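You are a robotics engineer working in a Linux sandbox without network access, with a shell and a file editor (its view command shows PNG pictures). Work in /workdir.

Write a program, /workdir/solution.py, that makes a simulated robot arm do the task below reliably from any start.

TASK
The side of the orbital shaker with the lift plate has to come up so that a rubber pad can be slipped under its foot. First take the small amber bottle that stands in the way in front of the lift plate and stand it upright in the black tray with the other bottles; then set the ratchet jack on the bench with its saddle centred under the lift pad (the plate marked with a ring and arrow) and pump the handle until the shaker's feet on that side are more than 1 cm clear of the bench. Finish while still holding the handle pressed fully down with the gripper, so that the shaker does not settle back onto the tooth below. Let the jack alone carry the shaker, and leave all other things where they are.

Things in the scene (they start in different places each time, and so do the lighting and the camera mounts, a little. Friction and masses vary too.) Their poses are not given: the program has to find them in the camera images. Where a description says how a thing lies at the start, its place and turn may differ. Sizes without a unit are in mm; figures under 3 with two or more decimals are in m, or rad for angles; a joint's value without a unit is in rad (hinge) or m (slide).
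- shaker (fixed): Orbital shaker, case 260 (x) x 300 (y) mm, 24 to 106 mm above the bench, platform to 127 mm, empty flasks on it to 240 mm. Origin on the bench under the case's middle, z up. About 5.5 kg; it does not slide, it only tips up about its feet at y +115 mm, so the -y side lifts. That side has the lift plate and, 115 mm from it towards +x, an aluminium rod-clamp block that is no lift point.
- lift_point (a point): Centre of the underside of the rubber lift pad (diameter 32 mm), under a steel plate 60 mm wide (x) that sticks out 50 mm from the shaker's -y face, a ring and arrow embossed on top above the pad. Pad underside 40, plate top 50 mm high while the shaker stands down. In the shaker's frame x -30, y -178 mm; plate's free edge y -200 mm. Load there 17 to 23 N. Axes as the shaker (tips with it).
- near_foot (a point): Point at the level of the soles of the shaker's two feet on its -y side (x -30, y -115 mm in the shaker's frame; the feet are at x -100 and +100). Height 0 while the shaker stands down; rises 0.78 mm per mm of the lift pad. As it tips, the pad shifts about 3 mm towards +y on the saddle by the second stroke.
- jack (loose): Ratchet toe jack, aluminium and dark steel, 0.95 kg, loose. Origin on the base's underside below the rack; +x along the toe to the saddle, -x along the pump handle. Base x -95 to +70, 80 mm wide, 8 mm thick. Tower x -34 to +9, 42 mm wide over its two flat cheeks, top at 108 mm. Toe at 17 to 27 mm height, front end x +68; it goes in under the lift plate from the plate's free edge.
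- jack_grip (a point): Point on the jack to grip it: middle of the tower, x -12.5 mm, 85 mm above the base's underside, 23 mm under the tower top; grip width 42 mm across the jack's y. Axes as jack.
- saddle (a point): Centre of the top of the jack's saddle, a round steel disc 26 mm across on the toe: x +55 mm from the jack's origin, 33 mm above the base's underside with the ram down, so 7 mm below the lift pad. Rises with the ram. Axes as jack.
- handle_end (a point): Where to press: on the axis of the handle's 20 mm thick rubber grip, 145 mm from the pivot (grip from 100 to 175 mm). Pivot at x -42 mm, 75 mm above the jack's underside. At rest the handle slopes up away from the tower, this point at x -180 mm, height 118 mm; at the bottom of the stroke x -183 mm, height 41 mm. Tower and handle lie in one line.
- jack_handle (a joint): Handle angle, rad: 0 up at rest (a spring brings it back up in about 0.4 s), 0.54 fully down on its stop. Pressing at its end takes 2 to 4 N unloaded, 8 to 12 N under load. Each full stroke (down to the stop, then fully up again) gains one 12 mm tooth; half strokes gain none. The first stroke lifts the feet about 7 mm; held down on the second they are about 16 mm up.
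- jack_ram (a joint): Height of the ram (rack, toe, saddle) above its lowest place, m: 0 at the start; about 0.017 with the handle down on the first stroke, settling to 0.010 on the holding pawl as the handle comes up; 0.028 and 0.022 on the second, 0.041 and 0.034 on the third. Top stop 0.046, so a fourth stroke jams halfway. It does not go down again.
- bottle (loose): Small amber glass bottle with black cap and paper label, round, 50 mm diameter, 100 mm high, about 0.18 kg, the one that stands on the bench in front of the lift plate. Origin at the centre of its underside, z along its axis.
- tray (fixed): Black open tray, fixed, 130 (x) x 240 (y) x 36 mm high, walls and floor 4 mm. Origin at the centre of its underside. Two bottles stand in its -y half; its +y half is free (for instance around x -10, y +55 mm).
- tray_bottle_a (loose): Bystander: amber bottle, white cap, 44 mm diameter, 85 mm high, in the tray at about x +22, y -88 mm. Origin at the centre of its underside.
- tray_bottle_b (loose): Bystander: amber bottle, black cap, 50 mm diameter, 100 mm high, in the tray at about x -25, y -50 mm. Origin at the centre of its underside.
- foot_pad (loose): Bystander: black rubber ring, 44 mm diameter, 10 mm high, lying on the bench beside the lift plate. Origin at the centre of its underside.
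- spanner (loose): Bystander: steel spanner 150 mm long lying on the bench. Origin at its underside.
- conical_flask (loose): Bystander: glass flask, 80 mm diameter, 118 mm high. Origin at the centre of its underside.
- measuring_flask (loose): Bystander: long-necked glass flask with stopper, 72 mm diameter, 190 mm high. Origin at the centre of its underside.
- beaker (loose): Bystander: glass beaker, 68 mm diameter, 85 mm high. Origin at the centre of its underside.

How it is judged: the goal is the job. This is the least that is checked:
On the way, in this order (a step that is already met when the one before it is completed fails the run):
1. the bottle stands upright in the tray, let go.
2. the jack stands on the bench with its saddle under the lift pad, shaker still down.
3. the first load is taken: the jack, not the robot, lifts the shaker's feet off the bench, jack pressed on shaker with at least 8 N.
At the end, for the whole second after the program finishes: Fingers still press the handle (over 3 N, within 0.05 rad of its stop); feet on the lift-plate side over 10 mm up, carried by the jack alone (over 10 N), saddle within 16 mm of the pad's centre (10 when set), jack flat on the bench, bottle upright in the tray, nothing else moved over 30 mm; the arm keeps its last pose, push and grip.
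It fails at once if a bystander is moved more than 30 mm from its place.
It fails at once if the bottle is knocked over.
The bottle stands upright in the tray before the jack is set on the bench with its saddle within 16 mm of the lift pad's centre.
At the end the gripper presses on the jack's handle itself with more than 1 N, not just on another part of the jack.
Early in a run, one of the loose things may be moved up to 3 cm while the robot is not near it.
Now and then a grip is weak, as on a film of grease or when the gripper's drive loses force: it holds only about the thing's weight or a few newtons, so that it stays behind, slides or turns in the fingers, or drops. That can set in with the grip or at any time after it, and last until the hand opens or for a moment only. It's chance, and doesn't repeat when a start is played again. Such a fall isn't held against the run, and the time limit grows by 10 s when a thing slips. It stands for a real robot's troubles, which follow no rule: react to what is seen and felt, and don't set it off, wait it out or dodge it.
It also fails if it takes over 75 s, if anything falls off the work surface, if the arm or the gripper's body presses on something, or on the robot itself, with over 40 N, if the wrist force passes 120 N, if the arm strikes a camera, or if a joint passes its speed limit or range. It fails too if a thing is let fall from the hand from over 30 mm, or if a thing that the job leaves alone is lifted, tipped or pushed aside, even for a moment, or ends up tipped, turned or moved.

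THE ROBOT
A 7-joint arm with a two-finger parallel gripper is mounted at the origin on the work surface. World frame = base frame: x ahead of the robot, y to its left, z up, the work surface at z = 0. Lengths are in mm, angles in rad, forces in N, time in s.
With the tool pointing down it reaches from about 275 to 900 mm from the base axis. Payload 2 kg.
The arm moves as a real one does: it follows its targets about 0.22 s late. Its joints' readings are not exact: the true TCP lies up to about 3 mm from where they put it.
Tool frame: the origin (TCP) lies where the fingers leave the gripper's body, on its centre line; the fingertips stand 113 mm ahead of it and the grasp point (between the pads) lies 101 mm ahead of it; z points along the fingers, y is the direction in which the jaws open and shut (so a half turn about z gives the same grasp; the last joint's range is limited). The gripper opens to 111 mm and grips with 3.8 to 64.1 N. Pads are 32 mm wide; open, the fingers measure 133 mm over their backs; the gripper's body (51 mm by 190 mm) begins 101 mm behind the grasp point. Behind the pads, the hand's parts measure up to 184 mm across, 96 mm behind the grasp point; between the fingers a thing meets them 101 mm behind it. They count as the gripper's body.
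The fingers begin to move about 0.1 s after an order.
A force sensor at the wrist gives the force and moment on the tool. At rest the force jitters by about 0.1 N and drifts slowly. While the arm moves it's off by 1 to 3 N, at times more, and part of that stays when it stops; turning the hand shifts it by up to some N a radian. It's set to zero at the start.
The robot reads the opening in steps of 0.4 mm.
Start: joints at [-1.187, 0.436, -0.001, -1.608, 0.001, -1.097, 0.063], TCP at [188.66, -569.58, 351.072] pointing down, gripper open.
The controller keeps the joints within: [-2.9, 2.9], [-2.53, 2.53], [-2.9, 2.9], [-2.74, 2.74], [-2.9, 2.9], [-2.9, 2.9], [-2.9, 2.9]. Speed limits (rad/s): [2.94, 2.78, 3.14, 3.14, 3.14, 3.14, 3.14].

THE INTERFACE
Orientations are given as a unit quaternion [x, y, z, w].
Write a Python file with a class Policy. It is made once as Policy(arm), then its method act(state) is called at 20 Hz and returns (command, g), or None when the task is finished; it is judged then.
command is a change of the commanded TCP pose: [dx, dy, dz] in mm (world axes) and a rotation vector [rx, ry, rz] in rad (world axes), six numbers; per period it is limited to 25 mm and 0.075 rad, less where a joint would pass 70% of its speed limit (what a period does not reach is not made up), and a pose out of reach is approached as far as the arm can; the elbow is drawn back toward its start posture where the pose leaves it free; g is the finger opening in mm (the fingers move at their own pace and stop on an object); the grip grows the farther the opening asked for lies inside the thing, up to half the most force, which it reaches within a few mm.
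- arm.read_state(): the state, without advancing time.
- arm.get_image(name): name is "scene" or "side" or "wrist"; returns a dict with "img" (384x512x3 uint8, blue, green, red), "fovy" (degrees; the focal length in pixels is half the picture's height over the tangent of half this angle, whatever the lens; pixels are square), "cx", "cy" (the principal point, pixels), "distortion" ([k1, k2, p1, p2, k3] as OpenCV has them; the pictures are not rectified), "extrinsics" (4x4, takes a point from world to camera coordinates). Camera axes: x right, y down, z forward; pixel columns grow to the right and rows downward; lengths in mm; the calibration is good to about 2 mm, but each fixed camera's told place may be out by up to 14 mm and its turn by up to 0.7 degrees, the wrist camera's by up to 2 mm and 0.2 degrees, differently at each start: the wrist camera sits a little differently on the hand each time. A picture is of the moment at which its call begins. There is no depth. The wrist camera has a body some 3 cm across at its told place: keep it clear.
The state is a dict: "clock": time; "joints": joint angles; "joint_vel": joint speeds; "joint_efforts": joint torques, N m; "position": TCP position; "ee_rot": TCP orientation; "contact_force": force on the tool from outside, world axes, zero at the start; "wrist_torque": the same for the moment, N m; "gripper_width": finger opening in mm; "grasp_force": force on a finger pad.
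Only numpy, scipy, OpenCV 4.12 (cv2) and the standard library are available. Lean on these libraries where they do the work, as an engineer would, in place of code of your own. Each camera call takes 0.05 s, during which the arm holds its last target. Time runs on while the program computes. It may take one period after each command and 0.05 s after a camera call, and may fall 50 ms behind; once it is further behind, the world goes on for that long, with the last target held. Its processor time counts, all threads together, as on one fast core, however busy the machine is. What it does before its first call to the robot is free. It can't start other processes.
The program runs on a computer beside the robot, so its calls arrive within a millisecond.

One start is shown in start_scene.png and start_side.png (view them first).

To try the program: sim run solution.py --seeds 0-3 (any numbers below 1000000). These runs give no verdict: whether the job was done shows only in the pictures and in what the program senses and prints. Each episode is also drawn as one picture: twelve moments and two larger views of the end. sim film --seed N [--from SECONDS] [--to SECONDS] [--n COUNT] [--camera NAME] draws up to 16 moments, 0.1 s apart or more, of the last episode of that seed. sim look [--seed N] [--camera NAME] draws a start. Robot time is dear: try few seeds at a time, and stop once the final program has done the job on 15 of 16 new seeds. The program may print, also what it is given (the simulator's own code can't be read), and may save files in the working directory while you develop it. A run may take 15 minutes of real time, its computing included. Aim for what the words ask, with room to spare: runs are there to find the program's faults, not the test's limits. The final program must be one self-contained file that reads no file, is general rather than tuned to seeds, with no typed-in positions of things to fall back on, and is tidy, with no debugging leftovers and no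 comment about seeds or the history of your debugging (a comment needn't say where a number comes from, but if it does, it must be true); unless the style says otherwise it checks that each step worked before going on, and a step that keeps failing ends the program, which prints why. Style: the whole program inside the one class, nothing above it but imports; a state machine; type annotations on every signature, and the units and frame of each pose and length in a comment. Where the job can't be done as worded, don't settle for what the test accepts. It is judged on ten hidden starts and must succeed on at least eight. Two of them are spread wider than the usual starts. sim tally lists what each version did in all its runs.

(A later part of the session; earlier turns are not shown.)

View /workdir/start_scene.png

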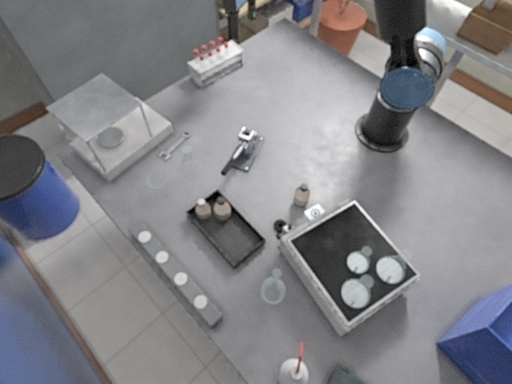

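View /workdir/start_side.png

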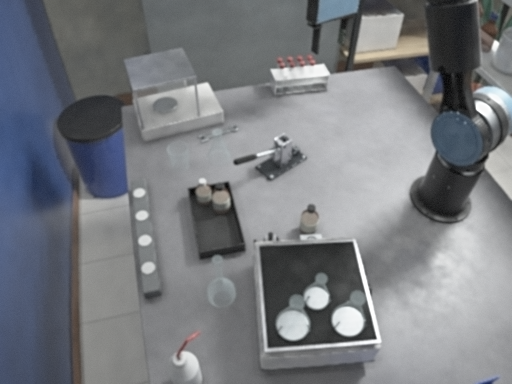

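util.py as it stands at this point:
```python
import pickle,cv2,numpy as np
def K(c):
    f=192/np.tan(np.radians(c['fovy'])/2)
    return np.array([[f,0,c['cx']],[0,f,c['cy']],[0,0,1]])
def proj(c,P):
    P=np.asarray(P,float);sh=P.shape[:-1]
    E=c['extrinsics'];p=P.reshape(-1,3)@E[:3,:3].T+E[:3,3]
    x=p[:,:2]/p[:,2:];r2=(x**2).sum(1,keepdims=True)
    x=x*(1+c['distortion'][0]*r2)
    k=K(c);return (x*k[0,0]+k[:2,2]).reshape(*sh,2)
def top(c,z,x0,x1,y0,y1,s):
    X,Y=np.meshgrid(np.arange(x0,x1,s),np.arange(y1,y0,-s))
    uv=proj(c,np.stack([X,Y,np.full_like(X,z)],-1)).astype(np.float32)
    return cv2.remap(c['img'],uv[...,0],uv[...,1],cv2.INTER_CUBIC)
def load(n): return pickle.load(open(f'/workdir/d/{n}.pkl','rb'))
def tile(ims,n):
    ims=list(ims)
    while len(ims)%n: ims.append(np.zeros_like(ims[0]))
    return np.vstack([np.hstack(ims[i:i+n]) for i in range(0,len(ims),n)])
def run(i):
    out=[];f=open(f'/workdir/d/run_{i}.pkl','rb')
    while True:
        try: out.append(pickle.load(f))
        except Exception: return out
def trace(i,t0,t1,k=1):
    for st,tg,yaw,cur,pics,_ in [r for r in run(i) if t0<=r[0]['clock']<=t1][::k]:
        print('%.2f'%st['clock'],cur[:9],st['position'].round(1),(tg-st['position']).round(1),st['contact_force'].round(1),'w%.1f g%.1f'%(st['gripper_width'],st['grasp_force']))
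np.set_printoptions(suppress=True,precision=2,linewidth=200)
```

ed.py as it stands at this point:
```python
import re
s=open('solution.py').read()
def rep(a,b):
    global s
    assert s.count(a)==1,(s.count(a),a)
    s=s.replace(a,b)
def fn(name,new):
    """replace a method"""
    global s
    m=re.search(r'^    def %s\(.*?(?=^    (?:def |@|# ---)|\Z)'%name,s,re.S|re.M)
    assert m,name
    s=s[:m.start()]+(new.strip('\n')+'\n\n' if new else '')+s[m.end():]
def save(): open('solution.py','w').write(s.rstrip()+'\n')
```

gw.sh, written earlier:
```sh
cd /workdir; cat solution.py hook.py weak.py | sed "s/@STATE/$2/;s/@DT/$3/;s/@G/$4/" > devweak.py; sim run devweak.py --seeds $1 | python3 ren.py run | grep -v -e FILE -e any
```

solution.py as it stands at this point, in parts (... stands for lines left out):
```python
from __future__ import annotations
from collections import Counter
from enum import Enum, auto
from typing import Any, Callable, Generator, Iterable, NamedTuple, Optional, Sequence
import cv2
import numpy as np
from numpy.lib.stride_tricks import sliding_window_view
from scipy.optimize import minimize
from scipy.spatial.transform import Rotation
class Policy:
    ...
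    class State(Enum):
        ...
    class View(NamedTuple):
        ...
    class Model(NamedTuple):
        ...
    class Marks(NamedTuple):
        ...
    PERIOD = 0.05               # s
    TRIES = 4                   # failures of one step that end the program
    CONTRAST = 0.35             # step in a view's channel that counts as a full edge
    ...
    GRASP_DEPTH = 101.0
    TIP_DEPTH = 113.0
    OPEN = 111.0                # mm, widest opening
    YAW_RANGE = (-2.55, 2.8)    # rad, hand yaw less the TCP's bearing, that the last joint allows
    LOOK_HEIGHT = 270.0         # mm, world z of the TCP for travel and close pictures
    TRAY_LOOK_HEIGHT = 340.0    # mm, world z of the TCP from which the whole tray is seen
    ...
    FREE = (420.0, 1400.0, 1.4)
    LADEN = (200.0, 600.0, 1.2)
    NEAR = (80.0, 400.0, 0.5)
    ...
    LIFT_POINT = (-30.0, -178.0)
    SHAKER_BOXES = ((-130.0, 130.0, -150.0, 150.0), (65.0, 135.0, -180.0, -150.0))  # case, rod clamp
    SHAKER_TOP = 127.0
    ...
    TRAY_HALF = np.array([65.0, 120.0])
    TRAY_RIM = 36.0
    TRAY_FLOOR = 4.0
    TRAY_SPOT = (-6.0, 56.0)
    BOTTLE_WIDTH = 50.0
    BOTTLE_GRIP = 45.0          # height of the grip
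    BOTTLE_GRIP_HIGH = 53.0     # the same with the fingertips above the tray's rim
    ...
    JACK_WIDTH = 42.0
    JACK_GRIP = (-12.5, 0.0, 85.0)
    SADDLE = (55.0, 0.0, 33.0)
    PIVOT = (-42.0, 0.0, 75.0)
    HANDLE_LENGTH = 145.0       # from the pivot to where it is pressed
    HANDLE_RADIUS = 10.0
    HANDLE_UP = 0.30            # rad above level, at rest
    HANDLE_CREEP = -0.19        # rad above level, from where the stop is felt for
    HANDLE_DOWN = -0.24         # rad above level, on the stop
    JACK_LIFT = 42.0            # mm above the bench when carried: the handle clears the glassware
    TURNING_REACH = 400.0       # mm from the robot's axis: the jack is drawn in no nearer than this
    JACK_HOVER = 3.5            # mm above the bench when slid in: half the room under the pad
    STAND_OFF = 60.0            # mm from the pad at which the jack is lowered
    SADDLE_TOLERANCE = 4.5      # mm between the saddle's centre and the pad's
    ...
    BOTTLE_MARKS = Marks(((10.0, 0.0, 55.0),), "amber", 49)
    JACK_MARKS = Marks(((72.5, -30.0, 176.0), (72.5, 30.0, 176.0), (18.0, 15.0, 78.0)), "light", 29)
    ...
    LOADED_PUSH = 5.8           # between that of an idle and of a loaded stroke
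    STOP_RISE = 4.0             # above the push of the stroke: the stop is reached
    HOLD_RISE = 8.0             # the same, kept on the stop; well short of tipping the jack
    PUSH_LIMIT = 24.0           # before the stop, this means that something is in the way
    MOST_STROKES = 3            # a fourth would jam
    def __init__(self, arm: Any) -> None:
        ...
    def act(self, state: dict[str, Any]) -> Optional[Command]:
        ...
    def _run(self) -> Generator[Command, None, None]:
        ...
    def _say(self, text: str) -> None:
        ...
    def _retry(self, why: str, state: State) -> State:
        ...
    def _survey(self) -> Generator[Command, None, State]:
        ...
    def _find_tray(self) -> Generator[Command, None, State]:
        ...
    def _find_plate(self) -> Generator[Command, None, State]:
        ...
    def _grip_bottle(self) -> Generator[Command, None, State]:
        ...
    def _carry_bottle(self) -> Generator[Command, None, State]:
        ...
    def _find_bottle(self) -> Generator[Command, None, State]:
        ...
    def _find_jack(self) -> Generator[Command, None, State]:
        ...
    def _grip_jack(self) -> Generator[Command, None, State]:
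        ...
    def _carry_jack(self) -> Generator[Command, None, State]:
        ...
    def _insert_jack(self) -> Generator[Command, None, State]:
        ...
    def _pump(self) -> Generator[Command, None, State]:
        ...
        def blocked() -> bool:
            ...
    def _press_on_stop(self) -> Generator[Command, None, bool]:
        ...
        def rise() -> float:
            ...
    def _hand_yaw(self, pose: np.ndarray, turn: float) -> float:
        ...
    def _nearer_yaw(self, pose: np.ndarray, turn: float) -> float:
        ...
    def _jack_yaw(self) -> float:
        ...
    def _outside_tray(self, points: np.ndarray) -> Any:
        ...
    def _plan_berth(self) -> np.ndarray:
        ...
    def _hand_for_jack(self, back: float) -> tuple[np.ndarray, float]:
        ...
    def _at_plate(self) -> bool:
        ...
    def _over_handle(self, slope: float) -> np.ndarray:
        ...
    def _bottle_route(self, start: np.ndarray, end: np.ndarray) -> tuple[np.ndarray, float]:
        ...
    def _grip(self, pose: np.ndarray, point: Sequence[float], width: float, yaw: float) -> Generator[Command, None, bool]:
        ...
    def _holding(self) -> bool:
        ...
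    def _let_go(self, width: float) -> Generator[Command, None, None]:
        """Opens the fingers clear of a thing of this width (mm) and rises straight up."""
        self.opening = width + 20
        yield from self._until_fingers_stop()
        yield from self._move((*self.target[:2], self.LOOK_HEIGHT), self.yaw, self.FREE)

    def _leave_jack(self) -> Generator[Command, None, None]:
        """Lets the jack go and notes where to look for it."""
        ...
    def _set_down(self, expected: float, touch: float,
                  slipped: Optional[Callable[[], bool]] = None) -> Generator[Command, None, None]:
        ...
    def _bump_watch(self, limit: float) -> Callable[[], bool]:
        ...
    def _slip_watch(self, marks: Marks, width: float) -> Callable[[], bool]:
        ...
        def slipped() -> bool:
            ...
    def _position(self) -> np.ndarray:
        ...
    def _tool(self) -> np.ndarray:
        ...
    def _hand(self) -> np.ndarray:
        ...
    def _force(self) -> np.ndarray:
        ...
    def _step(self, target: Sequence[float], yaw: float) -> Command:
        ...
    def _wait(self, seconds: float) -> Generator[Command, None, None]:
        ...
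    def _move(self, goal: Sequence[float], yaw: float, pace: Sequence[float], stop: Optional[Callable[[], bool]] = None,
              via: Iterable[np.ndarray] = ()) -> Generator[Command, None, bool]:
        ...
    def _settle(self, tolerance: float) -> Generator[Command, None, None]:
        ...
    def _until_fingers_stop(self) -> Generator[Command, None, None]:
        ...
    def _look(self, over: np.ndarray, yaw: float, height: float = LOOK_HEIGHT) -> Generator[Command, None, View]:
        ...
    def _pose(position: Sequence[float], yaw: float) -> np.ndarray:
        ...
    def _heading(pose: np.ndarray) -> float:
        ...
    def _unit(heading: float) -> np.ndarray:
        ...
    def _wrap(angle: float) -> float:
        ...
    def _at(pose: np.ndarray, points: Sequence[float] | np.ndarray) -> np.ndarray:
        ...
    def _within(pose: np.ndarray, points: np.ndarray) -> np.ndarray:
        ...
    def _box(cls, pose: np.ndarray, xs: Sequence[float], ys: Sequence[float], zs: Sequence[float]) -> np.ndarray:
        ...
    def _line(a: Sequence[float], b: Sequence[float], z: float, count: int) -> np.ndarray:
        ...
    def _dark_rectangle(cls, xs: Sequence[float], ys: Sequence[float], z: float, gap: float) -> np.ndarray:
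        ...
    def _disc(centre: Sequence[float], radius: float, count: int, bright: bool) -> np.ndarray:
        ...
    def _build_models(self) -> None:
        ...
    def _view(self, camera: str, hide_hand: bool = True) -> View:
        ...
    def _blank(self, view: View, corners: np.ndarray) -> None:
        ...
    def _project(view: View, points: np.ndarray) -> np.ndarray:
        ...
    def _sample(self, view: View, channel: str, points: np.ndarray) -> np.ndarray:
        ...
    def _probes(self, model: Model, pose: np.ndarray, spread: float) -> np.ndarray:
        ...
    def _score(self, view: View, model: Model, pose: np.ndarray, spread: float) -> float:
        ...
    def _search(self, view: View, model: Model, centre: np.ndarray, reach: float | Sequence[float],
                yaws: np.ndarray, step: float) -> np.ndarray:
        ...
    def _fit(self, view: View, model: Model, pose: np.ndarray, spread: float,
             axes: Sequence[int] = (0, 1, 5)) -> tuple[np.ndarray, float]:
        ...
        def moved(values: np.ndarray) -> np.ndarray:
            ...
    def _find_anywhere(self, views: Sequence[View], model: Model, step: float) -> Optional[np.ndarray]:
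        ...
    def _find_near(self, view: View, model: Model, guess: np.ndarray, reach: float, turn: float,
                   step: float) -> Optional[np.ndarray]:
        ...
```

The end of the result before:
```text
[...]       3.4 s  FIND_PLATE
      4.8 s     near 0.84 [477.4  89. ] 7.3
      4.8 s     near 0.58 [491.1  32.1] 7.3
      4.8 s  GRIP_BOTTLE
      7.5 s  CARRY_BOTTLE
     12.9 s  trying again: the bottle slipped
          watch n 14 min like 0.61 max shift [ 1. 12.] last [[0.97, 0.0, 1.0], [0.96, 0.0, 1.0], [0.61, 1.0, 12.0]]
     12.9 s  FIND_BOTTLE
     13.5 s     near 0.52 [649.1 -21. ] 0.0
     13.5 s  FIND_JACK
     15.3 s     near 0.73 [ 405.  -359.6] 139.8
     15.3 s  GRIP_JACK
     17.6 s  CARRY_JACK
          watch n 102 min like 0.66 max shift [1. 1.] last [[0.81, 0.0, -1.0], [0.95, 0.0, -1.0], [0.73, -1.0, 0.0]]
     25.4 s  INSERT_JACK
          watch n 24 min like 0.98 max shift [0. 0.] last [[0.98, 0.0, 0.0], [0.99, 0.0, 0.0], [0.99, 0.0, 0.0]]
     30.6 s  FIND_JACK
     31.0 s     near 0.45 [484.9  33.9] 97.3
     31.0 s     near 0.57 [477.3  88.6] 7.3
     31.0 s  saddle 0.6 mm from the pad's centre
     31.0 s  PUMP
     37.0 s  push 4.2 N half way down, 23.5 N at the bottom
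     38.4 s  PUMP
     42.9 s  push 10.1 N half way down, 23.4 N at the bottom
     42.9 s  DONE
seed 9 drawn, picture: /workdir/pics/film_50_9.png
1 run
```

```bash
cd /workdir; python3 -c "
from util import *
trace(12,25.2,26.4,3);print();trace(9,9.4,12.6,1)"; sim film --seed 9 --from 9.6 --to 12.6 --n 12 --camera wrist
```

```text
25.24 CARRY_JAC [ 389.7 -286.1  228. ] [ 3.2 16.6  0. ] [ 0.3  0.3 -9.8] w41.7 g32.0
25.44 CARRY_JAC [ 391.8 -274.5  228. ] [ 3.4 17.5  0. ] [ 0.1 -1.5 -9.5] w41.7 g32.0
25.64 CARRY_JAC [ 394.1 -262.3  227.9] [ 3.5 18.1  0.1] [ 1.   0.1 -8.3] w41.7 g32.0
25.84 CARRY_JAC [ 396.5 -249.6  227.9] [ 3.6 18.5  0.1] [ 0.4 -0.1 -8.7] w41.7 g32.0
26.04 CARRY_JAC [ 398.9 -236.6  227.9] [ 3.6 18.7  0.1] [ -0.5  -0.3 -10.3] w42.1 g15.0
26.24 CARRY_JAC [ 401.4 -223.4  227.9] [ 3.5 18.7  0.1] [ 0.   0.3 -8.3] w42.1 g15.0

9.40 CARRY_BOT [541.   12.4 199.2] [ 33.3 -12.3   0.8] [-0.3  0.2 -2.7] w49.0 g32.0
9.45 CARRY_BOT [547.1  10.2 199.1] [ 35.8 -13.3   0.9] [-1.  -0.9 -3.5] w49.0 g32.0
9.50 CARRY_BOT [552.8   8.  199. ] [ 38.3 -14.3   1. ] [-1.8 -1.  -2.9] w49.0 g32.0
9.60 CARRY_BOT [565.9   3.1 199.2] [ 33.2 -12.5   0.8] [-1.3  0.2 -2.5] w49.0 g32.0
9.65 CARRY_BOT [572.2   0.6 199. ] [ 34.5 -12.9   1. ] [-0.4 -0.3 -2.4] w49.0 g32.0
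9.70 CARRY_BOT [578.   -1.8 198.9] [ 35.7 -13.3   1.1] [-0.  -0.3 -2.7] w49.0 g32.0
9.80 CARRY_BOT [590.8  -6.6 199. ] [ 29.5 -10.9   1. ] [ 0.6 -1.5 -1.7] w49.0 g32.0
9.85 CARRY_BOT [596.6  -8.9 198.8] [ 29.4 -10.8   1.2] [ 0.9 -1.7 -1.6] w49.0 g32.0
9.90 CARRY_BOT [601.9 -11.  198.7] [ 29.  -10.6   1.3] [ 0.4 -0.8 -1.6] w49.0 g32.0
10.00 CARRY_BOT [612.7 -15.1 198.8] [22.2 -8.   1.2] [-0.1 -0.1 -2.4] w49.0 g32.0
10.05 CARRY_BOT [617.5 -16.9 198.8] [20.4 -7.4  1.2] [-0.6 -0.5 -1.8] w49.0 g32.0
10.10 CARRY_BOT [621.6 -18.5 198.7] [18.1 -6.5  1.3] [-0.8 -1.  -2.1] w49.4 g4.8
10.20 CARRY_BOT [629.2 -21.3 199. ] [11.2 -4.   1. ] [ 0.1 -0.4  0.1] w49.7 g0.0
10.25 CARRY_BOT [632.4 -22.4 199.1] [ 8.  -2.8  0.9] [ 0.4 -0.2 -0.5] w49.7 g0.0
10.30 CARRY_BOT [635.  -23.3 199.3] [ 5.5 -2.   0.7] [ 1.3 -0.8  0.4] w49.7 g0.0
10.35 CARRY_BOT [636.6 -23.9 199.3] [ 3.8 -1.3  0.7] [-0.4 -0.8 -0.3] w49.7 g0.0
10.40 CARRY_BOT [637.6 -24.4 199.3] [ 2.8 -0.9  0.7] [ 0.4 -0.5 -0.5] w49.7 g0.0
10.45 CARRY_BOT [638.4 -24.7 199.2] [ 2.1 -0.6  0.8] [-0.3 -0.3 -0.3] w49.7 g0.0
10.50 CARRY_BOT [638.9 -24.8 199.3] [ 1.6 -0.4  0.7] [-0.5 -0.5 -0.2] w49.7 g0.0
10.60 CARRY_BOT [639.5 -24.9 199.5] [ 0.9 -0.4  0.5] [-0.3 -0.4 -0.2] w49.7 g0.0
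10.65 CARRY_BOT [639.7 -24.9 199.5] [ 0.7 -0.3  0.5] [-0.2 -0.6 -0.5] w49.7 g0.0
10.70 CARRY_BOT [639.8 -25.  199.6] [ 0.6 -0.3  0.4] [-0.3 -0.4 -0.3] w49.7 g0.0
10.75 CARRY_BOT [639.9 -25.  199.5] [ 0.5 -0.2  0.5] [-0.3 -0.4 -0.1] w49.7 g0.0
10.80 CARRY_BOT [640.  -25.1 199.5] [ 0.4 -0.2  0.5] [-0.2 -0.4 -0.4] w49.7 g0.0
10.85 CARRY_BOT [640.  -25.1 199.4] [ 0.4 -0.1 -0.3] [-0.3 -0.5  0.1] w49.7 g0.0
10.90 CARRY_BOT [640.1 -25.1 199.4] [ 0.3 -0.1 -1.2] [-0.2 -0.5 -0.1] w49.7 g0.0
10.95 CARRY_BOT [640.1 -25.2 199.3] [ 0.3 -0.1 -2. ] [-0.3 -0.7  0.1] w49.7 g0.0
11.00 CARRY_BOT [640.2 -25.2 199.2] [ 0.3 -0.  -2.8] [-0.1 -0.6 -0. ] w49.7 g0.0
11.05 CARRY_BOT [640.2 -25.2 198.9] [ 0.2 -0.  -3.4] [-0.7 -0.2 -0.1] w49.7 g0.0
11.10 CARRY_BOT [640.5 -25.2 198.5] [-0.  -0.  -3.9] [-0.3 -0.   0.3] w49.7 g0.0
11.15 CARRY_BOT [640.7 -25.3 197.8] [-0.3  0.  -4.1] [-0.4 -0.7  0. ] w49.7 g0.0
11.20 CARRY_BOT [640.7 -25.3 196.9] [-0.2  0.  -4.1] [ 0.1 -0.9 -0.3] w49.7 g0.0
11.25 CARRY_BOT [640.5 -25.3 195.9] [-0.1  0.  -4. ] [ 0.3 -0.6 -0.4] w49.7 g0.0
11.30 CARRY_BOT [640.4 -25.3 194.9] [ 0.1  0.  -3.9] [-0.1 -0.6 -0.1] w49.7 g0.0
11.35 CARRY_BOT [640.3 -25.3 194. ] [ 0.2  0.  -3.9] [-0.5 -0.6 -0.5] w49.7 g0.0
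11.40 CARRY_BOT [640.2 -25.3 193. ] [ 0.2  0.  -3.8] [-0.1 -0.8 -0.2] w49.7 g0.0
11.45 CARRY_BOT [640.2 -25.3 192.1] [ 0.2  0.  -3.8] [-0.2 -0.7  0.1] w49.7 g0.0
11.50 CARRY_BOT [640.2 -25.3 191.3] [ 0.2  0.  -3.9] [-0.3 -1.   1.1] w49.7 g0.4
11.55 CARRY_BOT [640.5 -25.3 190.5] [-0.1  0.1 -4. ] [ 0.4 -0.7  2.2] w49.7 g0.9
11.60 CARRY_BOT [640.8 -25.3 189.9] [-0.4  0.1  0.8] [-0.  -1.   3.3] w49.7 g1.3
11.65 CARRY_BOT [641.1 -25.3 189.2] [-0.6  0.1  1.5] [ 0.5 -0.8  4.6] w49.7 g1.9
11.70 CARRY_BOT [641.3 -25.4 188.7] [-0.8  0.1  1.9] [ 1.2 -0.5  5.9] w49.7 g2.6
11.75 CARRY_BOT [641.3 -25.4 188.7] [-0.9  0.1  2. ] [ 1.  -0.3  6.5] w49.7 g2.4
11.80 CARRY_BOT [641.3 -25.4 188.6] [-0.9  0.1  2. ] [ 0.9 -0.2  6.1] w49.7 g2.4
11.85 CARRY_BOT [641.4 -25.4 188.6] [-0.9  0.1  2. ] [ 1.  -0.4  6.2] w49.7 g2.4
11.90 CARRY_BOT [641.3 -25.4 188.7] [-0.9  0.1  2. ] [ 1.  -0.4  5.4] w49.7 g2.2
11.95 CARRY_BOT [640.7 -25.3 188.5] [-0.2  0.1  2.2] [ 0.2 -0.4 -0. ] w55.9 g0.0
12.00 CARRY_BOT [639.9 -25.2 188.1] [ 0.5 -0.   2.5] [-0.3 -0.6  0.4] w64.6 g0.0
12.05 CARRY_BOT [639.6 -25.2 188.1] [ 0.8 -0.   2.6] [-0.5 -0.7 -0.4] w68.2 g0.0
12.10 CARRY_BOT [639.7 -25.3 188.3] [0.8 0.  2.4] [-0.3 -0.4 -0.2] w69.3 g0.0
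12.15 CARRY_BOT [639.8 -25.3 188.6] [0.7 0.  2. ] [-0.4 -0.1 -0.5] w69.7 g0.0
12.20 CARRY_BOT [639.8 -25.3 189. ] [0.6 0.  1.7] [-0.3 -0.6 -0.2] w70.1 g0.0
12.25 CARRY_BOT [639.9 -25.3 189.2] [0.5 0.  1.4] [-0.1 -0.7 -0.4] w70.1 g0.0
12.30 CARRY_BOT [640.  -25.3 189.5] [0.5 0.  2.7] [-0.1 -0.5 -0. ] w70.1 g0.0
12.35 CARRY_BOT [640.  -25.3 189.6] [0.4 0.  6.9] [-0.1 -0.5  0.1] w70.1 g0.0
12.40 CARRY_BOT [640.  -25.3 189.8] [ 0.4  0.  13.3] [-0.1 -0.4 -0.2] w70.1 g0.0
12.45 CARRY_BOT [639.8 -25.3 190.1] [ 0.6  0.  21.1] [-0.3 -0.  -0.4] w70.1 g0.0
12.50 CARRY_BOT [639.3 -25.3 191.1] [ 1.1  0.  29.4] [-0.2 -0.4 -1.1] w70.1 g0.0
12.55 CARRY_BOT [638.9 -25.3 193.6] [ 1.5  0.  36.8] [-0.5 -0.9 -0.8] w70.1 g0.0
12.60 CARRY_BOT [638.9 -25.3 197.9] [ 1.5  0.  42.3] [-0.1 -0.1 -1.9] w70.1 g0.0
picture: /workdir/pics/part_0_9.png
```

```bash
cd /workdir; cat > e5.py <<'E'
from ed import *
rep('''        self.opening = width + 20
        yield from self._until_fingers_stop()
''','''        self.opening = width + 20
        for _ in range(30):
            if self.sensed["gripper_width"] > width + 10:
                break
            yield from self._wait(self.PERIOD)
''')
save()
E
python3 e5.py; bash gw.sh 12 CARRY_JACK 4.5 42.05 | tail -n +12; bash gw.sh 10 INSERT_JACK 1.0 42.05 | tail -n +12;  bash gw.sh 11 CARRY_BOTTLE 1.5 49.6
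```

```text
      0.1 s  FIND_TRAY
      3.2 s     near 0.69 [ 679.9 -142. ] 178.1
      3.2 s  FIND_PLATE
      4.7 s     near 0.92 [466.8 115.1] -11.9
      4.7 s     near 0.75 [447.  43.] -11.9
      4.7 s  GRIP_BOTTLE
      7.5 s  CARRY_BOTTLE
          watch n 23 min like 0.97 max shift [1. 1.] last [[0.97, 0.0, 1.0], [0.98, 0.0, 1.0], [0.98, 0.0, 1.0]]
     14.6 s  FIND_BOTTLE
     15.2 s     near 0.63 [675.4 -84. ] 0.0
     15.2 s  FIND_JACK
     18.6 s     near 0.67 [ 451.6 -416.1] -105.5
     18.6 s  GRIP_JACK
     20.8 s  CARRY_JACK
     27.7 s  trying again: the jack slipped
          watch n 75 min like 0.24 max shift [ 1. 12.] last [[0.47, 1.0, -9.0], [0.8, -1.0, 7.0], [0.24, 1.0, -12.0]]
     27.7 s  FIND_JACK
     28.1 s     near 0.64 [ 381.4 -248.4] 178.8
     28.1 s  GRIP_JACK
     30.4 s  CARRY_JACK
     36.3 s  trying again: the jack slipped
          watch n 39 min like 0.93 max shift [1. 8.] last [[0.94, 1.0, 8.0], [0.99, -1.0, 8.0], [0.93, 0.0, -2.0]]
     36.3 s  FIND_JACK
     36.7 s     near 0.62 [ 319.6 -206.8] 170.3
     36.7 s  GRIP_JACK
     38.8 s  CARRY_JACK
          watch n 87 min like 0.75 max shift [1. 1.] last [[0.84, 0.0, -1.0], [0.8, 0.0, 0.0], [0.85, 1.0, 0.0]]
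     45.6 s  INSERT_JACK
seed 12 drawn, picture: /workdir/pics/film_51_12.png
1 run
          watch n 19 min like 0.98 max shift [1. 1.] last [[0.98, -1.0, 1.0], [0.98, -1.0, 1.0], [0.98, -1.0, 1.0]]
     14.1 s  FIND_BOTTLE
     14.7 s     near 0.65 [687.4 -39.6] 0.0
     14.7 s  FIND_JACK
     16.4 s     near 0.64 [ 401.  -314.3] 100.0
     16.4 s  GRIP_JACK
     18.6 s  CARRY_JACK
          watch n 90 min like 0.86 max shift [1. 1.] last [[0.92, 0.0, 0.0], [0.91, 0.0, 0.0], [0.91, 0.0, 0.0]]
     25.6 s  INSERT_JACK
     30.1 s  trying again: the jack slipped or caught on the way in
          watch n 15 min like 0.33 max shift [ 1. 12.] last [[0.96, 1.0, -11.0], [0.96, 0.0, -11.0], [0.33, 0.0, -12.0]]
     30.1 s  FIND_JACK
     30.5 s     near 0.69 [492.8 -29.8] 86.6
     30.5 s     near 0.00 [487.3  66.1] -3.3
     30.5 s  saddle 49.7 mm from the pad's centre
     30.5 s  trying again: the saddle is not centred
     30.5 s  GRIP_JACK
     32.8 s  INSERT_JACK
          watch n 21 min like 0.99 max shift [0. 0.] last [[0.99, 0.0, 0.0], [0.99, 0.0, 0.0], [1.0, 0.0, 0.0]]
     37.6 s  FIND_JACK
     37.9 s     near 0.48 [493.4  19.6] 86.5
     37.9 s     near 0.54 [495.7  73.9] -3.3
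     37.9 s  saddle 1.2 mm from the pad's centre
     37.9 s  PUMP
     43.8 s  push 3.6 N half way down, 21.9 N at the bottom
     45.2 s  PUMP
     49.6 s  push 10.2 N half way down, 22.3 N at the bottom
     49.6 s  DONE
seed 10 drawn, picture: /workdir/pics/film_52_10.png
1 run
seed 11: ran (44.39 s, 0.34 s of it while the program computed)
  peaks (forces smoothed over 0.04 s; joint_speed as a share of its limit): {'wrist_N': 24.89, 'joint_speed': 0.3}
  printed:
      0.0 s  SURVEY
      0.1 s  FIND_TRAY
      3.5 s     near 0.72 [714.8 -53.9] 180.0
      3.5 s  FIND_PLATE
      5.1 s     near 0.87 [457.6 161.3] -13.6
      5.1 s     near 0.78 [433.  107.3] -13.6
      5.1 s  GRIP_BOTTLE
      7.7 s  CARRY_BOTTLE
          watch n 24 min like 0.99 max shift [1. 1.] last [[0.99, 0.0, 1.0], [0.99, 0.0, 1.0], [0.99, 0.0, 1.0]]
     15.1 s  FIND_BOTTLE
     15.7 s     near 0.74 [706.7   3.9] 0.0
     15.7 s  FIND_JACK
     17.5 s     near 0.44 [ 392.4 -219. ] 66.7
     17.5 s  GRIP_JACK
     19.7 s  CARRY_JACK
          watch n 81 min like 0.89 max shift [0. 0.] last [[0.95, 0.0, 0.0], [0.92, 0.0, 0.0], [0.97, 0.0, 0.0]]
     26.3 s  INSERT_JACK
          watch n 24 min like 0.98 max shift [0. 0.] last [[0.99, 0.0, 0.0], [0.98, 0.0, 0.0], [0.99, 0.0, 0.0]]
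     31.0 s  FIND_JACK
     31.3 s     near 0.52 [444.2 107.2] 76.3
     31.3 s     near 0.58 [457.6 160.5] -13.6
     31.3 s  saddle 0.3 mm from the pad's centre
     31.3 s  PUMP
     37.1 s  push 2.9 N half way down, 23.5 N at the bottom
     38.4 s  PUMP
     42.9 s  push 10.5 N half way down, 24.9 N at the bottom
     42.9 s  DONE
seed 11 drawn, picture: /workdir/pics/film_53_11.png
1 run
```

```bash
cd /workdir; sim tally | tail -30; python3 -c "
from util import *
trace(12,25.4,27.4,2);print();trace(12,30.2,35.5,2);print();trace(12,44.5,60,2)"
```

View /workdir/pics/film_51_12.png

```text
version 1, probe0.py: 2 runs, on seeds 0-1; peak wrist force 0 N, highest fall 0 mm, largest shift of a thing to be left alone 0 mm
version 2, probe0.py: 36 runs, on seeds 0-35; peak wrist force 0 N, highest fall 0 mm, largest shift of a thing to be left alone 0 mm
version 3, probe1.py: 2 runs, on seeds 0-1; peak wrist force 1 N, highest fall 0 mm, largest shift of a thing to be left alone 0 mm
version 4, dev.py: 1 runs, on seeds 0; peak wrist force 29 N, highest fall 0 mm, largest shift of a thing to be left alone 0 mm
version 5, dev.py: 3 runs, on seeds 1-3; peak wrist force 25 N, highest fall 0 mm, largest shift of a thing to be left alone 0 mm
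version 6, dev.py: 4 runs, on seeds 4-7; peak wrist force 24 N, highest fall 0 mm, largest shift of a thing to be left alone 0 mm
version 7, devweak.py: 1 runs, on seeds 12; peak wrist force 25 N, highest fall 0 mm, largest shift of a thing to be left alone 0 mm
version 8, devweak.py: 1 runs, on seeds 9; peak wrist force 24 N, highest fall 32 mm, largest shift of a thing to be left alone 0 mm
version 9, devweak.py: 1 runs, on seeds 12; peak wrist force 42 N, highest fall 23 mm, largest shift of a thing to be left alone 0 mm
version 10, devweak.py: 1 runs, on seeds 10; peak wrist force 23 N, highest fall 0 mm, largest shift of a thing to be left alone 0 mm
version 11, devweak.py: 1 runs, on seeds 11; peak wrist force 25 N, highest fall 0 mm, largest shift of a thing to be left alone 0 mm
The program as it stands hasn't run.
25.48 CARRY_JAC [ 395.9 -253.1  228. ] [ 3.4 17.4  0. ] [-0.  -0.8 -8.3] w41.7 g32.0
25.57 CARRY_JAC [ 397.1 -246.8  227.9] [ 3.8 19.9  0.1] [ 1.8 -1.  -7.4] w42.1 g18.4
25.73 CARRY_JAC [ 399.7 -237.5  228.7] [ 2.9 19.5 -0.7] [ 0.9 -0.4 -0.6] w42.1 g0.0
25.88 CARRY_JAC [ 401.8 -227.6  228.9] [-1.3 -6.8 -0.1] [-0.3 -0.6  0.1] w42.1 g0.0
25.98 CARRY_JAC [ 402.4 -225.   228.8] [-1.9 -9.4  0. ] [-0.2  0.2 -0.1] w42.1 g0.0
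26.07 CARRY_JAC [ 401.9 -229.2  228.9] [-1.4 -5.3 -0. ] [ 0.4 -0.1 -0.6] w42.1 g0.0
26.18 CARRY_JAC [ 400.4 -233.3  228.7] [ 0.1 -1.2 -0.7] [ 0.9 -0.6  0.5] w42.1 g0.0
26.27 CARRY_JAC [ 400.  -234.9  228. ] [ 0.4  0.4 -1.9] [ 0.  -0.5  0.2] w42.1 g0.0
26.38 CARRY_JAC [ 400.2 -235.   227.2] [ 0.3  0.5 -2.9] [-0.1 -0.3  0.1] w42.1 g0.0
26.48 CARRY_JAC [ 400.2 -234.8  226. ] [ 0.3  0.4 -3.4] [ 0.3 -0.5  0.2] w42.1 g0.0
26.57 CARRY_JAC [ 400.1 -234.7  224.5] [ 0.4  0.2 -3.7] [ 0.1 -0.5  0.3] w42.1 g0.0
26.68 CARRY_JAC [ 400.1 -234.6  222.9] [ 0.4  0.2 -4. ] [ 0.5 -0.1  0.5] w42.1 g0.0
26.77 CARRY_JAC [ 400.1 -234.7  221.4] [ 0.3  0.2 -4.3] [ 0.4 -0.1  0.2] w42.1 g0.0
26.88 CARRY_JAC [ 400.3 -234.9  220.7] [0.2 0.4 1. ] [-3.3  7.8 43.5] w42.1 g21.7
26.98 CARRY_JAC [ 400.4 -234.9  220.9] [0.1 0.5 0.9] [-3.5  6.  28.4] w42.1 g14.1
27.07 CARRY_JAC [ 400.3 -234.8  221. ] [0.2 0.3 0.7] [-1.4  2.3 13.6] w42.1 g6.8
27.18 CARRY_JAC [ 400.7 -234.3  221.1] [-0.2 -0.1  0.6] [ 1.   6.4 17.4] w48.3 g8.5
27.27 CARRY_JAC [ 400.9 -234.4  221.1] [-0.4  0.   5.7] [1.6 2.1 8.3] w60.3 g4.2
27.38 CARRY_JAC [ 400.7 -234.6  221.3] [-0.3  0.1 17.4] [ 0.4 -0.5 -0.2] w61.7 g0.0

30.23 GRIP_JACK [ 393.7 -248.9  186.1] [ 0.2  0.2 -0.1] [ 0.2 -0.2  0.1] w54.1 g0.0
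30.32 GRIP_JACK [ 393.7 -248.8  185.9] [0.2 0.1 0.1] [ 0.2  3.2 11.8] w41.7 g32.0
30.43 CARRY_JAC [ 393.7 -248.8  185.9] [0.2 0.1 0.8] [-1.1  2.6 14.1] w41.7 g32.0
30.62 CARRY_JAC [ 393.7 -248.8  185.9] [0.2 0.1 5.8] [-1.2  3.2 18.7] w41.7 g32.0
30.77 CARRY_JAC [ 393.7 -248.7  186. ] [ 0.2  0.  13.8] [ 1.  -0.8 -9.1] w41.7 g32.0
30.93 CARRY_JAC [ 391.5 -247.6  190. ] [ 2.3 -1.1 19.4] [ -0.7  -0.7 -10.1] w41.7 g32.0
31.02 CARRY_JAC [ 392.6 -248.1  196.3] [ 1.3 -0.6 22.2] [ 0.9 -0.3 -9.8] w41.7 g32.0
31.18 CARRY_JAC [ 393.5 -248.9  207.8] [ 0.4  0.2 17.6] [ 0.9  0.2 -8.5] w41.7 g32.0
31.32 CARRY_JAC [ 393.5 -248.8  217.4] [ 0.4  0.1 10.6] [ 0.6  0.2 -8.7] w41.7 g32.0
31.43 CARRY_JAC [ 393.6 -248.9  222.2] [-1.9  1.5  5.8] [ 0.  -0.8 -8.5] w41.7 g32.0
31.57 CARRY_JAC [ 393.3 -248.7  225.8] [-7.2  4.9  2.2] [-0.2 -0.9 -8.9] w41.7 g32.0
31.73 CARRY_JAC [ 390.5 -247.   226.7] [-12.6   8.4   1.3] [ 1.2 -0.9 -9.4] w41.7 g32.0
31.82 CARRY_JAC [ 386.3 -244.5  226.8] [-17.8  11.8   1.2] [ 1.3 -1.4 -9.1] w41.7 g32.0
31.98 CARRY_JAC [ 377.6 -239.   227.1] [-18.8  12.5   0.9] [ 0.  -0.8 -9.5] w41.7 g32.0
32.12 CARRY_JAC [ 367.6 -232.8  227.4] [-17.8  11.9   0.6] [ 1.2 -0.4 -9.2] w41.7 g32.0
32.23 CARRY_JAC [ 360.7 -228.3  227.5] [-17.9  11.8   0.5] [ 0.1 -1.8 -9.1] w41.7 g32.0
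32.38 CARRY_JAC [ 350.8 -222.   227.5] [-12.1   8.1   0.5] [ -0.5  -0.4 -10. ] w41.7 g32.0
32.52 CARRY_JAC [ 343.5 -217.3  227.5] [-5.2  4.   0.5] [  0.3  -0.3 -10.2] w41.7 g32.0
32.62 CARRY_JAC [ 340.4 -215.3  227.5] [-1.3  3.6  0.5] [-0.4  0.2 -9.1] w41.7 g32.0
32.77 CARRY_JAC [ 339.  -214.   227.3] [1.7 5.3 0.7] [-0.2 -0.5 -9.2] w41.7 g32.0
32.92 CARRY_JAC [ 339.4 -211.9  227.4] [3.5 7.6 0.6] [ 0.5 -0.7 -9.2] w41.7 g32.0
33.02 CARRY_JAC [ 340.2 -209.5  227.6] [0. 0. 0.] [-0.6 -0.1 -9.1] w41.7 g32.0
33.17 CARRY_JAC [ 341.7 -204.8  227.5] [-1.5 -4.8  0.1] [  1.1   0.9 -10.2] w41.7 g32.0
33.27 CARRY_JAC [ 341.6 -205.6  227.3] [-1.4 -3.9  0.3] [-0.2  0.2 -9.2] w41.7 g32.0
33.38 CARRY_JAC [ 340.7 -207.9  227. ] [-0.5 -1.6  0.6] [ 0.  -0.7 -9.5] w41.7 g32.0
33.48 CARRY_JAC [ 339.9 -209.3  226.9] [ 0.3 -0.3 -1. ] [ 0.  -0.5 -9.3] w41.7 g32.0
33.58 CARRY_JAC [ 339.5 -210.   226.8] [ 0.7  0.4 -2.7] [-0.1 -0.2 -9.4] w41.7 g32.0
33.67 CARRY_JAC [ 339.9 -210.6  226.1] [ 0.3  1.1 -3.9] [ 0.3 -0.2 -8.9] w41.7 g32.0
33.77 CARRY_JAC [ 340.3 -210.5  224.6] [-0.1  0.9 -4.2] [ 1.  -1.1 -8.7] w41.7 g32.0
33.88 CARRY_JAC [ 340.  -210.   222.6] [ 0.2  0.5 -3.9] [ 1.  -0.8 -9.4] w41.7 g32.0
33.98 CARRY_JAC [ 339.8 -209.9  220.7] [ 0.4  0.3 -3.8] [ 0.3 -0.3 -9.5] w41.7 g32.0
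34.08 CARRY_JAC [ 339.8 -209.9  218.9] [ 0.4  0.3 -3.9] [ 0.5 -0.4 -9.4] w41.7 g32.0
34.17 CARRY_JAC [ 339.8 -209.8  217.1] [ 0.4  0.3 -3.9] [ 0.5 -0.6 -9.2] w41.7 g32.0
34.27 CARRY_JAC [ 339.8 -209.8  215.3] [ 0.4  0.3 -3.9] [ 0.6 -0.5 -9. ] w41.7 g32.0
34.38 CARRY_JAC [ 339.8 -209.8  213.5] [ 0.4  0.2 -3.9] [ 0.2 -0.4 -9.1] w41.7 g32.0
34.48 CARRY_JAC [ 339.8 -209.8  211.7] [ 0.4  0.2 -3.9] [ 0.2 -0.4 -8.8] w41.7 g32.0
34.58 CARRY_JAC [ 339.8 -209.8  209.9] [ 0.4  0.2 -3.9] [ 0.3 -0.2 -9.1] w41.7 g32.0
34.67 CARRY_JAC [ 339.8 -209.8  208.1] [ 0.4  0.2 -3.9] [ 0.1 -0.  -8.9] w41.7 g32.0
34.77 CARRY_JAC [ 339.8 -209.8  206.3] [ 0.4  0.2 -3.9] [ 0.9 -0.9 -9.4] w41.7 g32.0
34.88 CARRY_JAC [ 339.8 -209.8  204.5] [ 0.4  0.2 -3.9] [ 0.3 -0.6 -9. ] w41.7 g32.1
34.98 CARRY_JAC [ 339.8 -209.8  202.7] [ 0.4  0.2 -3.9] [ 0.3 -0.7 -9.1] w41.7 g32.0
35.08 CARRY_JAC [ 339.8 -209.8  200.9] [ 0.4  0.2 -3.9] [ 0.1 -0.5 -9.3] w41.7 g32.0
35.17 CARRY_JAC [ 339.8 -209.8  199.1] [ 0.4  0.2 -3.9] [-0.  -0.4 -9.4] w41.7 g32.0
35.27 CARRY_JAC [ 339.8 -209.8  197.3] [ 0.4  0.2 -3.9] [ 0.  -1.2 -9.3] w41.7 g32.0
35.38 CARRY_JAC [ 339.8 -209.8  195.6] [0.4 0.3 1.6] [-0.5 -0.5 -6.4] w41.7 g32.1
35.48 CARRY_JAC [ 339.8 -209.9  194.8] [0.3 0.4 2.5] [-0.1 -0.5 -7.1] w41.7 g32.1

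44.52 CARRY_JAC [441.   -9.5 195.7] [ 0.5  0.4 -5.7] [ 0.2  0.5 -8.9] w41.7 g32.0
44.62 CARRY_JAC [440.9  -9.4 192.2] [ 0.6  0.4 -2.2] [-0.1  0.4 -9.2] w41.7 g32.0
44.73 CARRY_JAC [441.   -9.1 190.4] [ 0.5  0.1 -0.4] [-0.2  0.7 -9.5] w41.7 g32.0
44.83 CARRY_JAC [441.1  -9.2 189.6] [ 0.4  0.1 -0. ] [-0.1  0.5 -9.2] w41.7 g32.0
44.92 CARRY_JAC [441.   -9.2 189. ] [ 0.5  0.2 -0.2] [-0.3  0.5 -9.4] w41.7 g32.0
45.02 CARRY_JAC [441.   -9.2 188.6] [ 0.5  0.2 -0.6] [ 0.1  0.6 -9.3] w41.7 g32.0
45.12 CARRY_JAC [441.1  -9.2 188.3] [ 0.4  0.2 -1.1] [-0.1  0.6 -8.9] w41.7 g32.0
45.23 CARRY_JAC [441.1  -9.2 187.6] [ 0.4  0.2 -1.2] [ 0.2  0.2 -9. ] w41.7 g32.0
45.33 CARRY_JAC [441.1  -9.2 186.9] [ 0.4  0.2 -1.3] [-0.8  0.2 -9.3] w41.7 g32.0
45.42 CARRY_JAC [441.2  -9.2 186.2] [0.3 0.2 0.8] [-1.1  1.7 -2.2] w41.7 g32.0
45.52 CARRY_JAC [441.5  -9.4 186.1] [0.  0.4 0.9] [-2.2  1.9  5.7] w41.7 g32.0
45.62 INSERT_JA [441.5  -9.5 186.1] [-0.   0.5  1.3] [-0.7  0.6 -1.6] w41.7 g32.0
45.83 INSERT_JA [441.4  -9.4 186.2] [0.1 0.4 3. ] [ 0.2 -0.4 -5.6] w41.7 g32.0
45.92 INSERT_JA [441.3  -9.3 186.5] [0.2 0.3 3.2] [ 0.3 -0.1 -8.7] w41.7 g32.0
46.02 INSERT_JA [440.7  -9.  187.2] [ 0.8 -0.   2.4] [-0.7  0.6 -9.5] w41.7 g32.0
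46.12 INSERT_JA [440.9  -9.  188.2] [ 0.6 -0.   1.5] [ 0.2  0.2 -9.2] w41.7 g32.0
46.23 INSERT_JA [441.1  -9.1 188.7] [0.4 0.1 0.9] [ 0.2  0.3 -9.4] w41.7 g32.0
46.33 INSERT_JA [441.1  -9.2 188.8] [0.4 0.2 0.8] [ 0.1  0.1 -9. ] w41.7 g32.0
46.42 INSERT_JA [441.1  -9.2 189. ] [0.4 0.2 0.7] [-0.2  0.5 -9.1] w41.7 g32.0
46.58 INSERT_JA [441.3  -9.2 189.4] [0.5 1.4 0.3] [-0.3  0.5 -9.2] w41.7 g32.0
46.67 INSERT_JA [441.4  -9.1 189.6] [1.1 4.8 0.1] [-0.1  0.4 -9. ] w41.7 g32.0
46.83 INSERT_JA [441.7  -8.  189.6] [1.8 8.8 0. ] [-0.   0.3 -8.9] w41.7 g32.0
46.98 INSERT_JA [441.9  -4.5 189.5] [ 3.  11.8  0.2] [-0.4  0.4 -9.3] w41.7 g32.0
47.08 INSERT_JA [442.5  -0.6 189.5] [ 3.9 15.2  0.1] [-0.8 -0.1 -9.5] w41.7 g32.0
47.23 INSERT_JA [444.8   6.9 190.2] [ 3.3 15.3 -0.5] [-0.9  0.7 -9.4] w41.7 g32.0
47.38 INSERT_JA [446.6  15.  190.2] [ 3.1 14.8 -0.6] [ 0.2  0.8 -9.6] w41.7 g32.0
```

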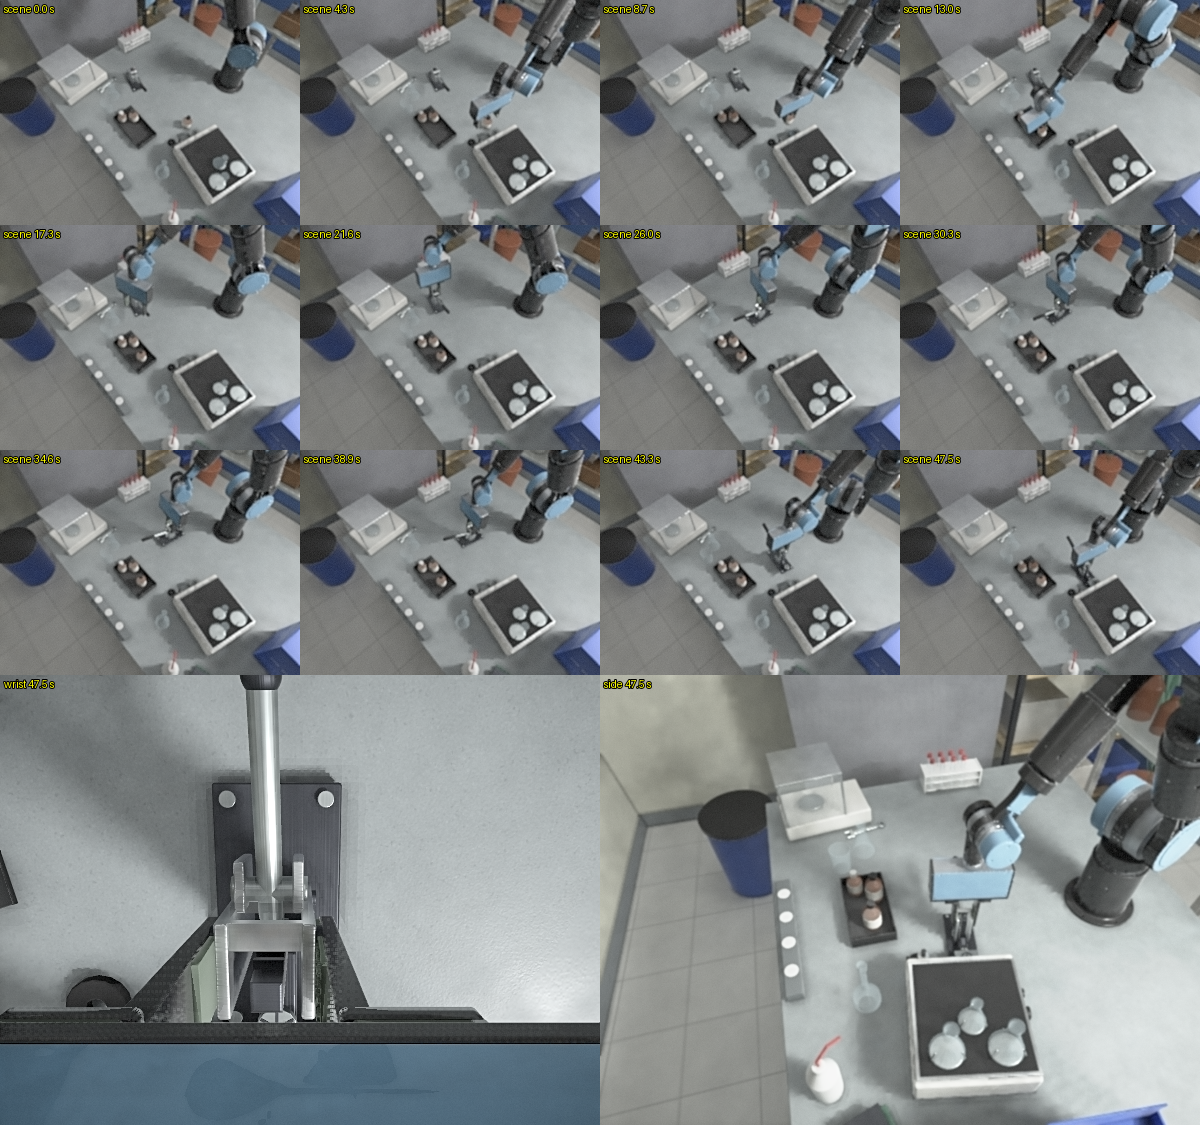

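```bash
cd /workdir; ls -l d/run_*; df -h . | tail -1; grep -rl "FIND_TRAY" /tmp/bash_jobs.$UID | head -20 >/dev/null; python3 -c "print(64*2**20)"
```

```text
-rw-r--r-- 1 agent agent 24459048 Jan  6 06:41 d/run_0.pkl
-rw-r--r-- 1 agent agent 46191890 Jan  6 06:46 d/run_1.pkl
-rw-r--r-- 1 agent agent 47588594 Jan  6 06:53 d/run_10.pkl
-rw-r--r-- 1 agent agent 44419370 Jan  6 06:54 d/run_11.pkl
-rw-r--r-- 1 agent agent 67108864 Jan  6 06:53 d/run_12.pkl
-rw-r--r-- 1 agent agent 41181783 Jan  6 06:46 d/run_2.pkl
-rw-r--r-- 1 agent agent 52650237 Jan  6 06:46 d/run_3.pkl
-rw-r--r-- 1 agent agent 42646943 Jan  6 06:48 d/run_4.pkl
-rw-r--r-- 1 agent agent 47437006 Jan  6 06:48 d/run_5.pkl
-rw-r--r-- 1 agent agent 47430167 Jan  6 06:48 d/run_6.pkl
-rw-r--r-- 1 agent agent 54616861 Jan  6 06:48 d/run_7.pkl
-rw-r--r-- 1 agent agent 42648592 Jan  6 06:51 d/run_9.pkl
/dev/vda        252G  3.0G   79G   4% /
67108864
```

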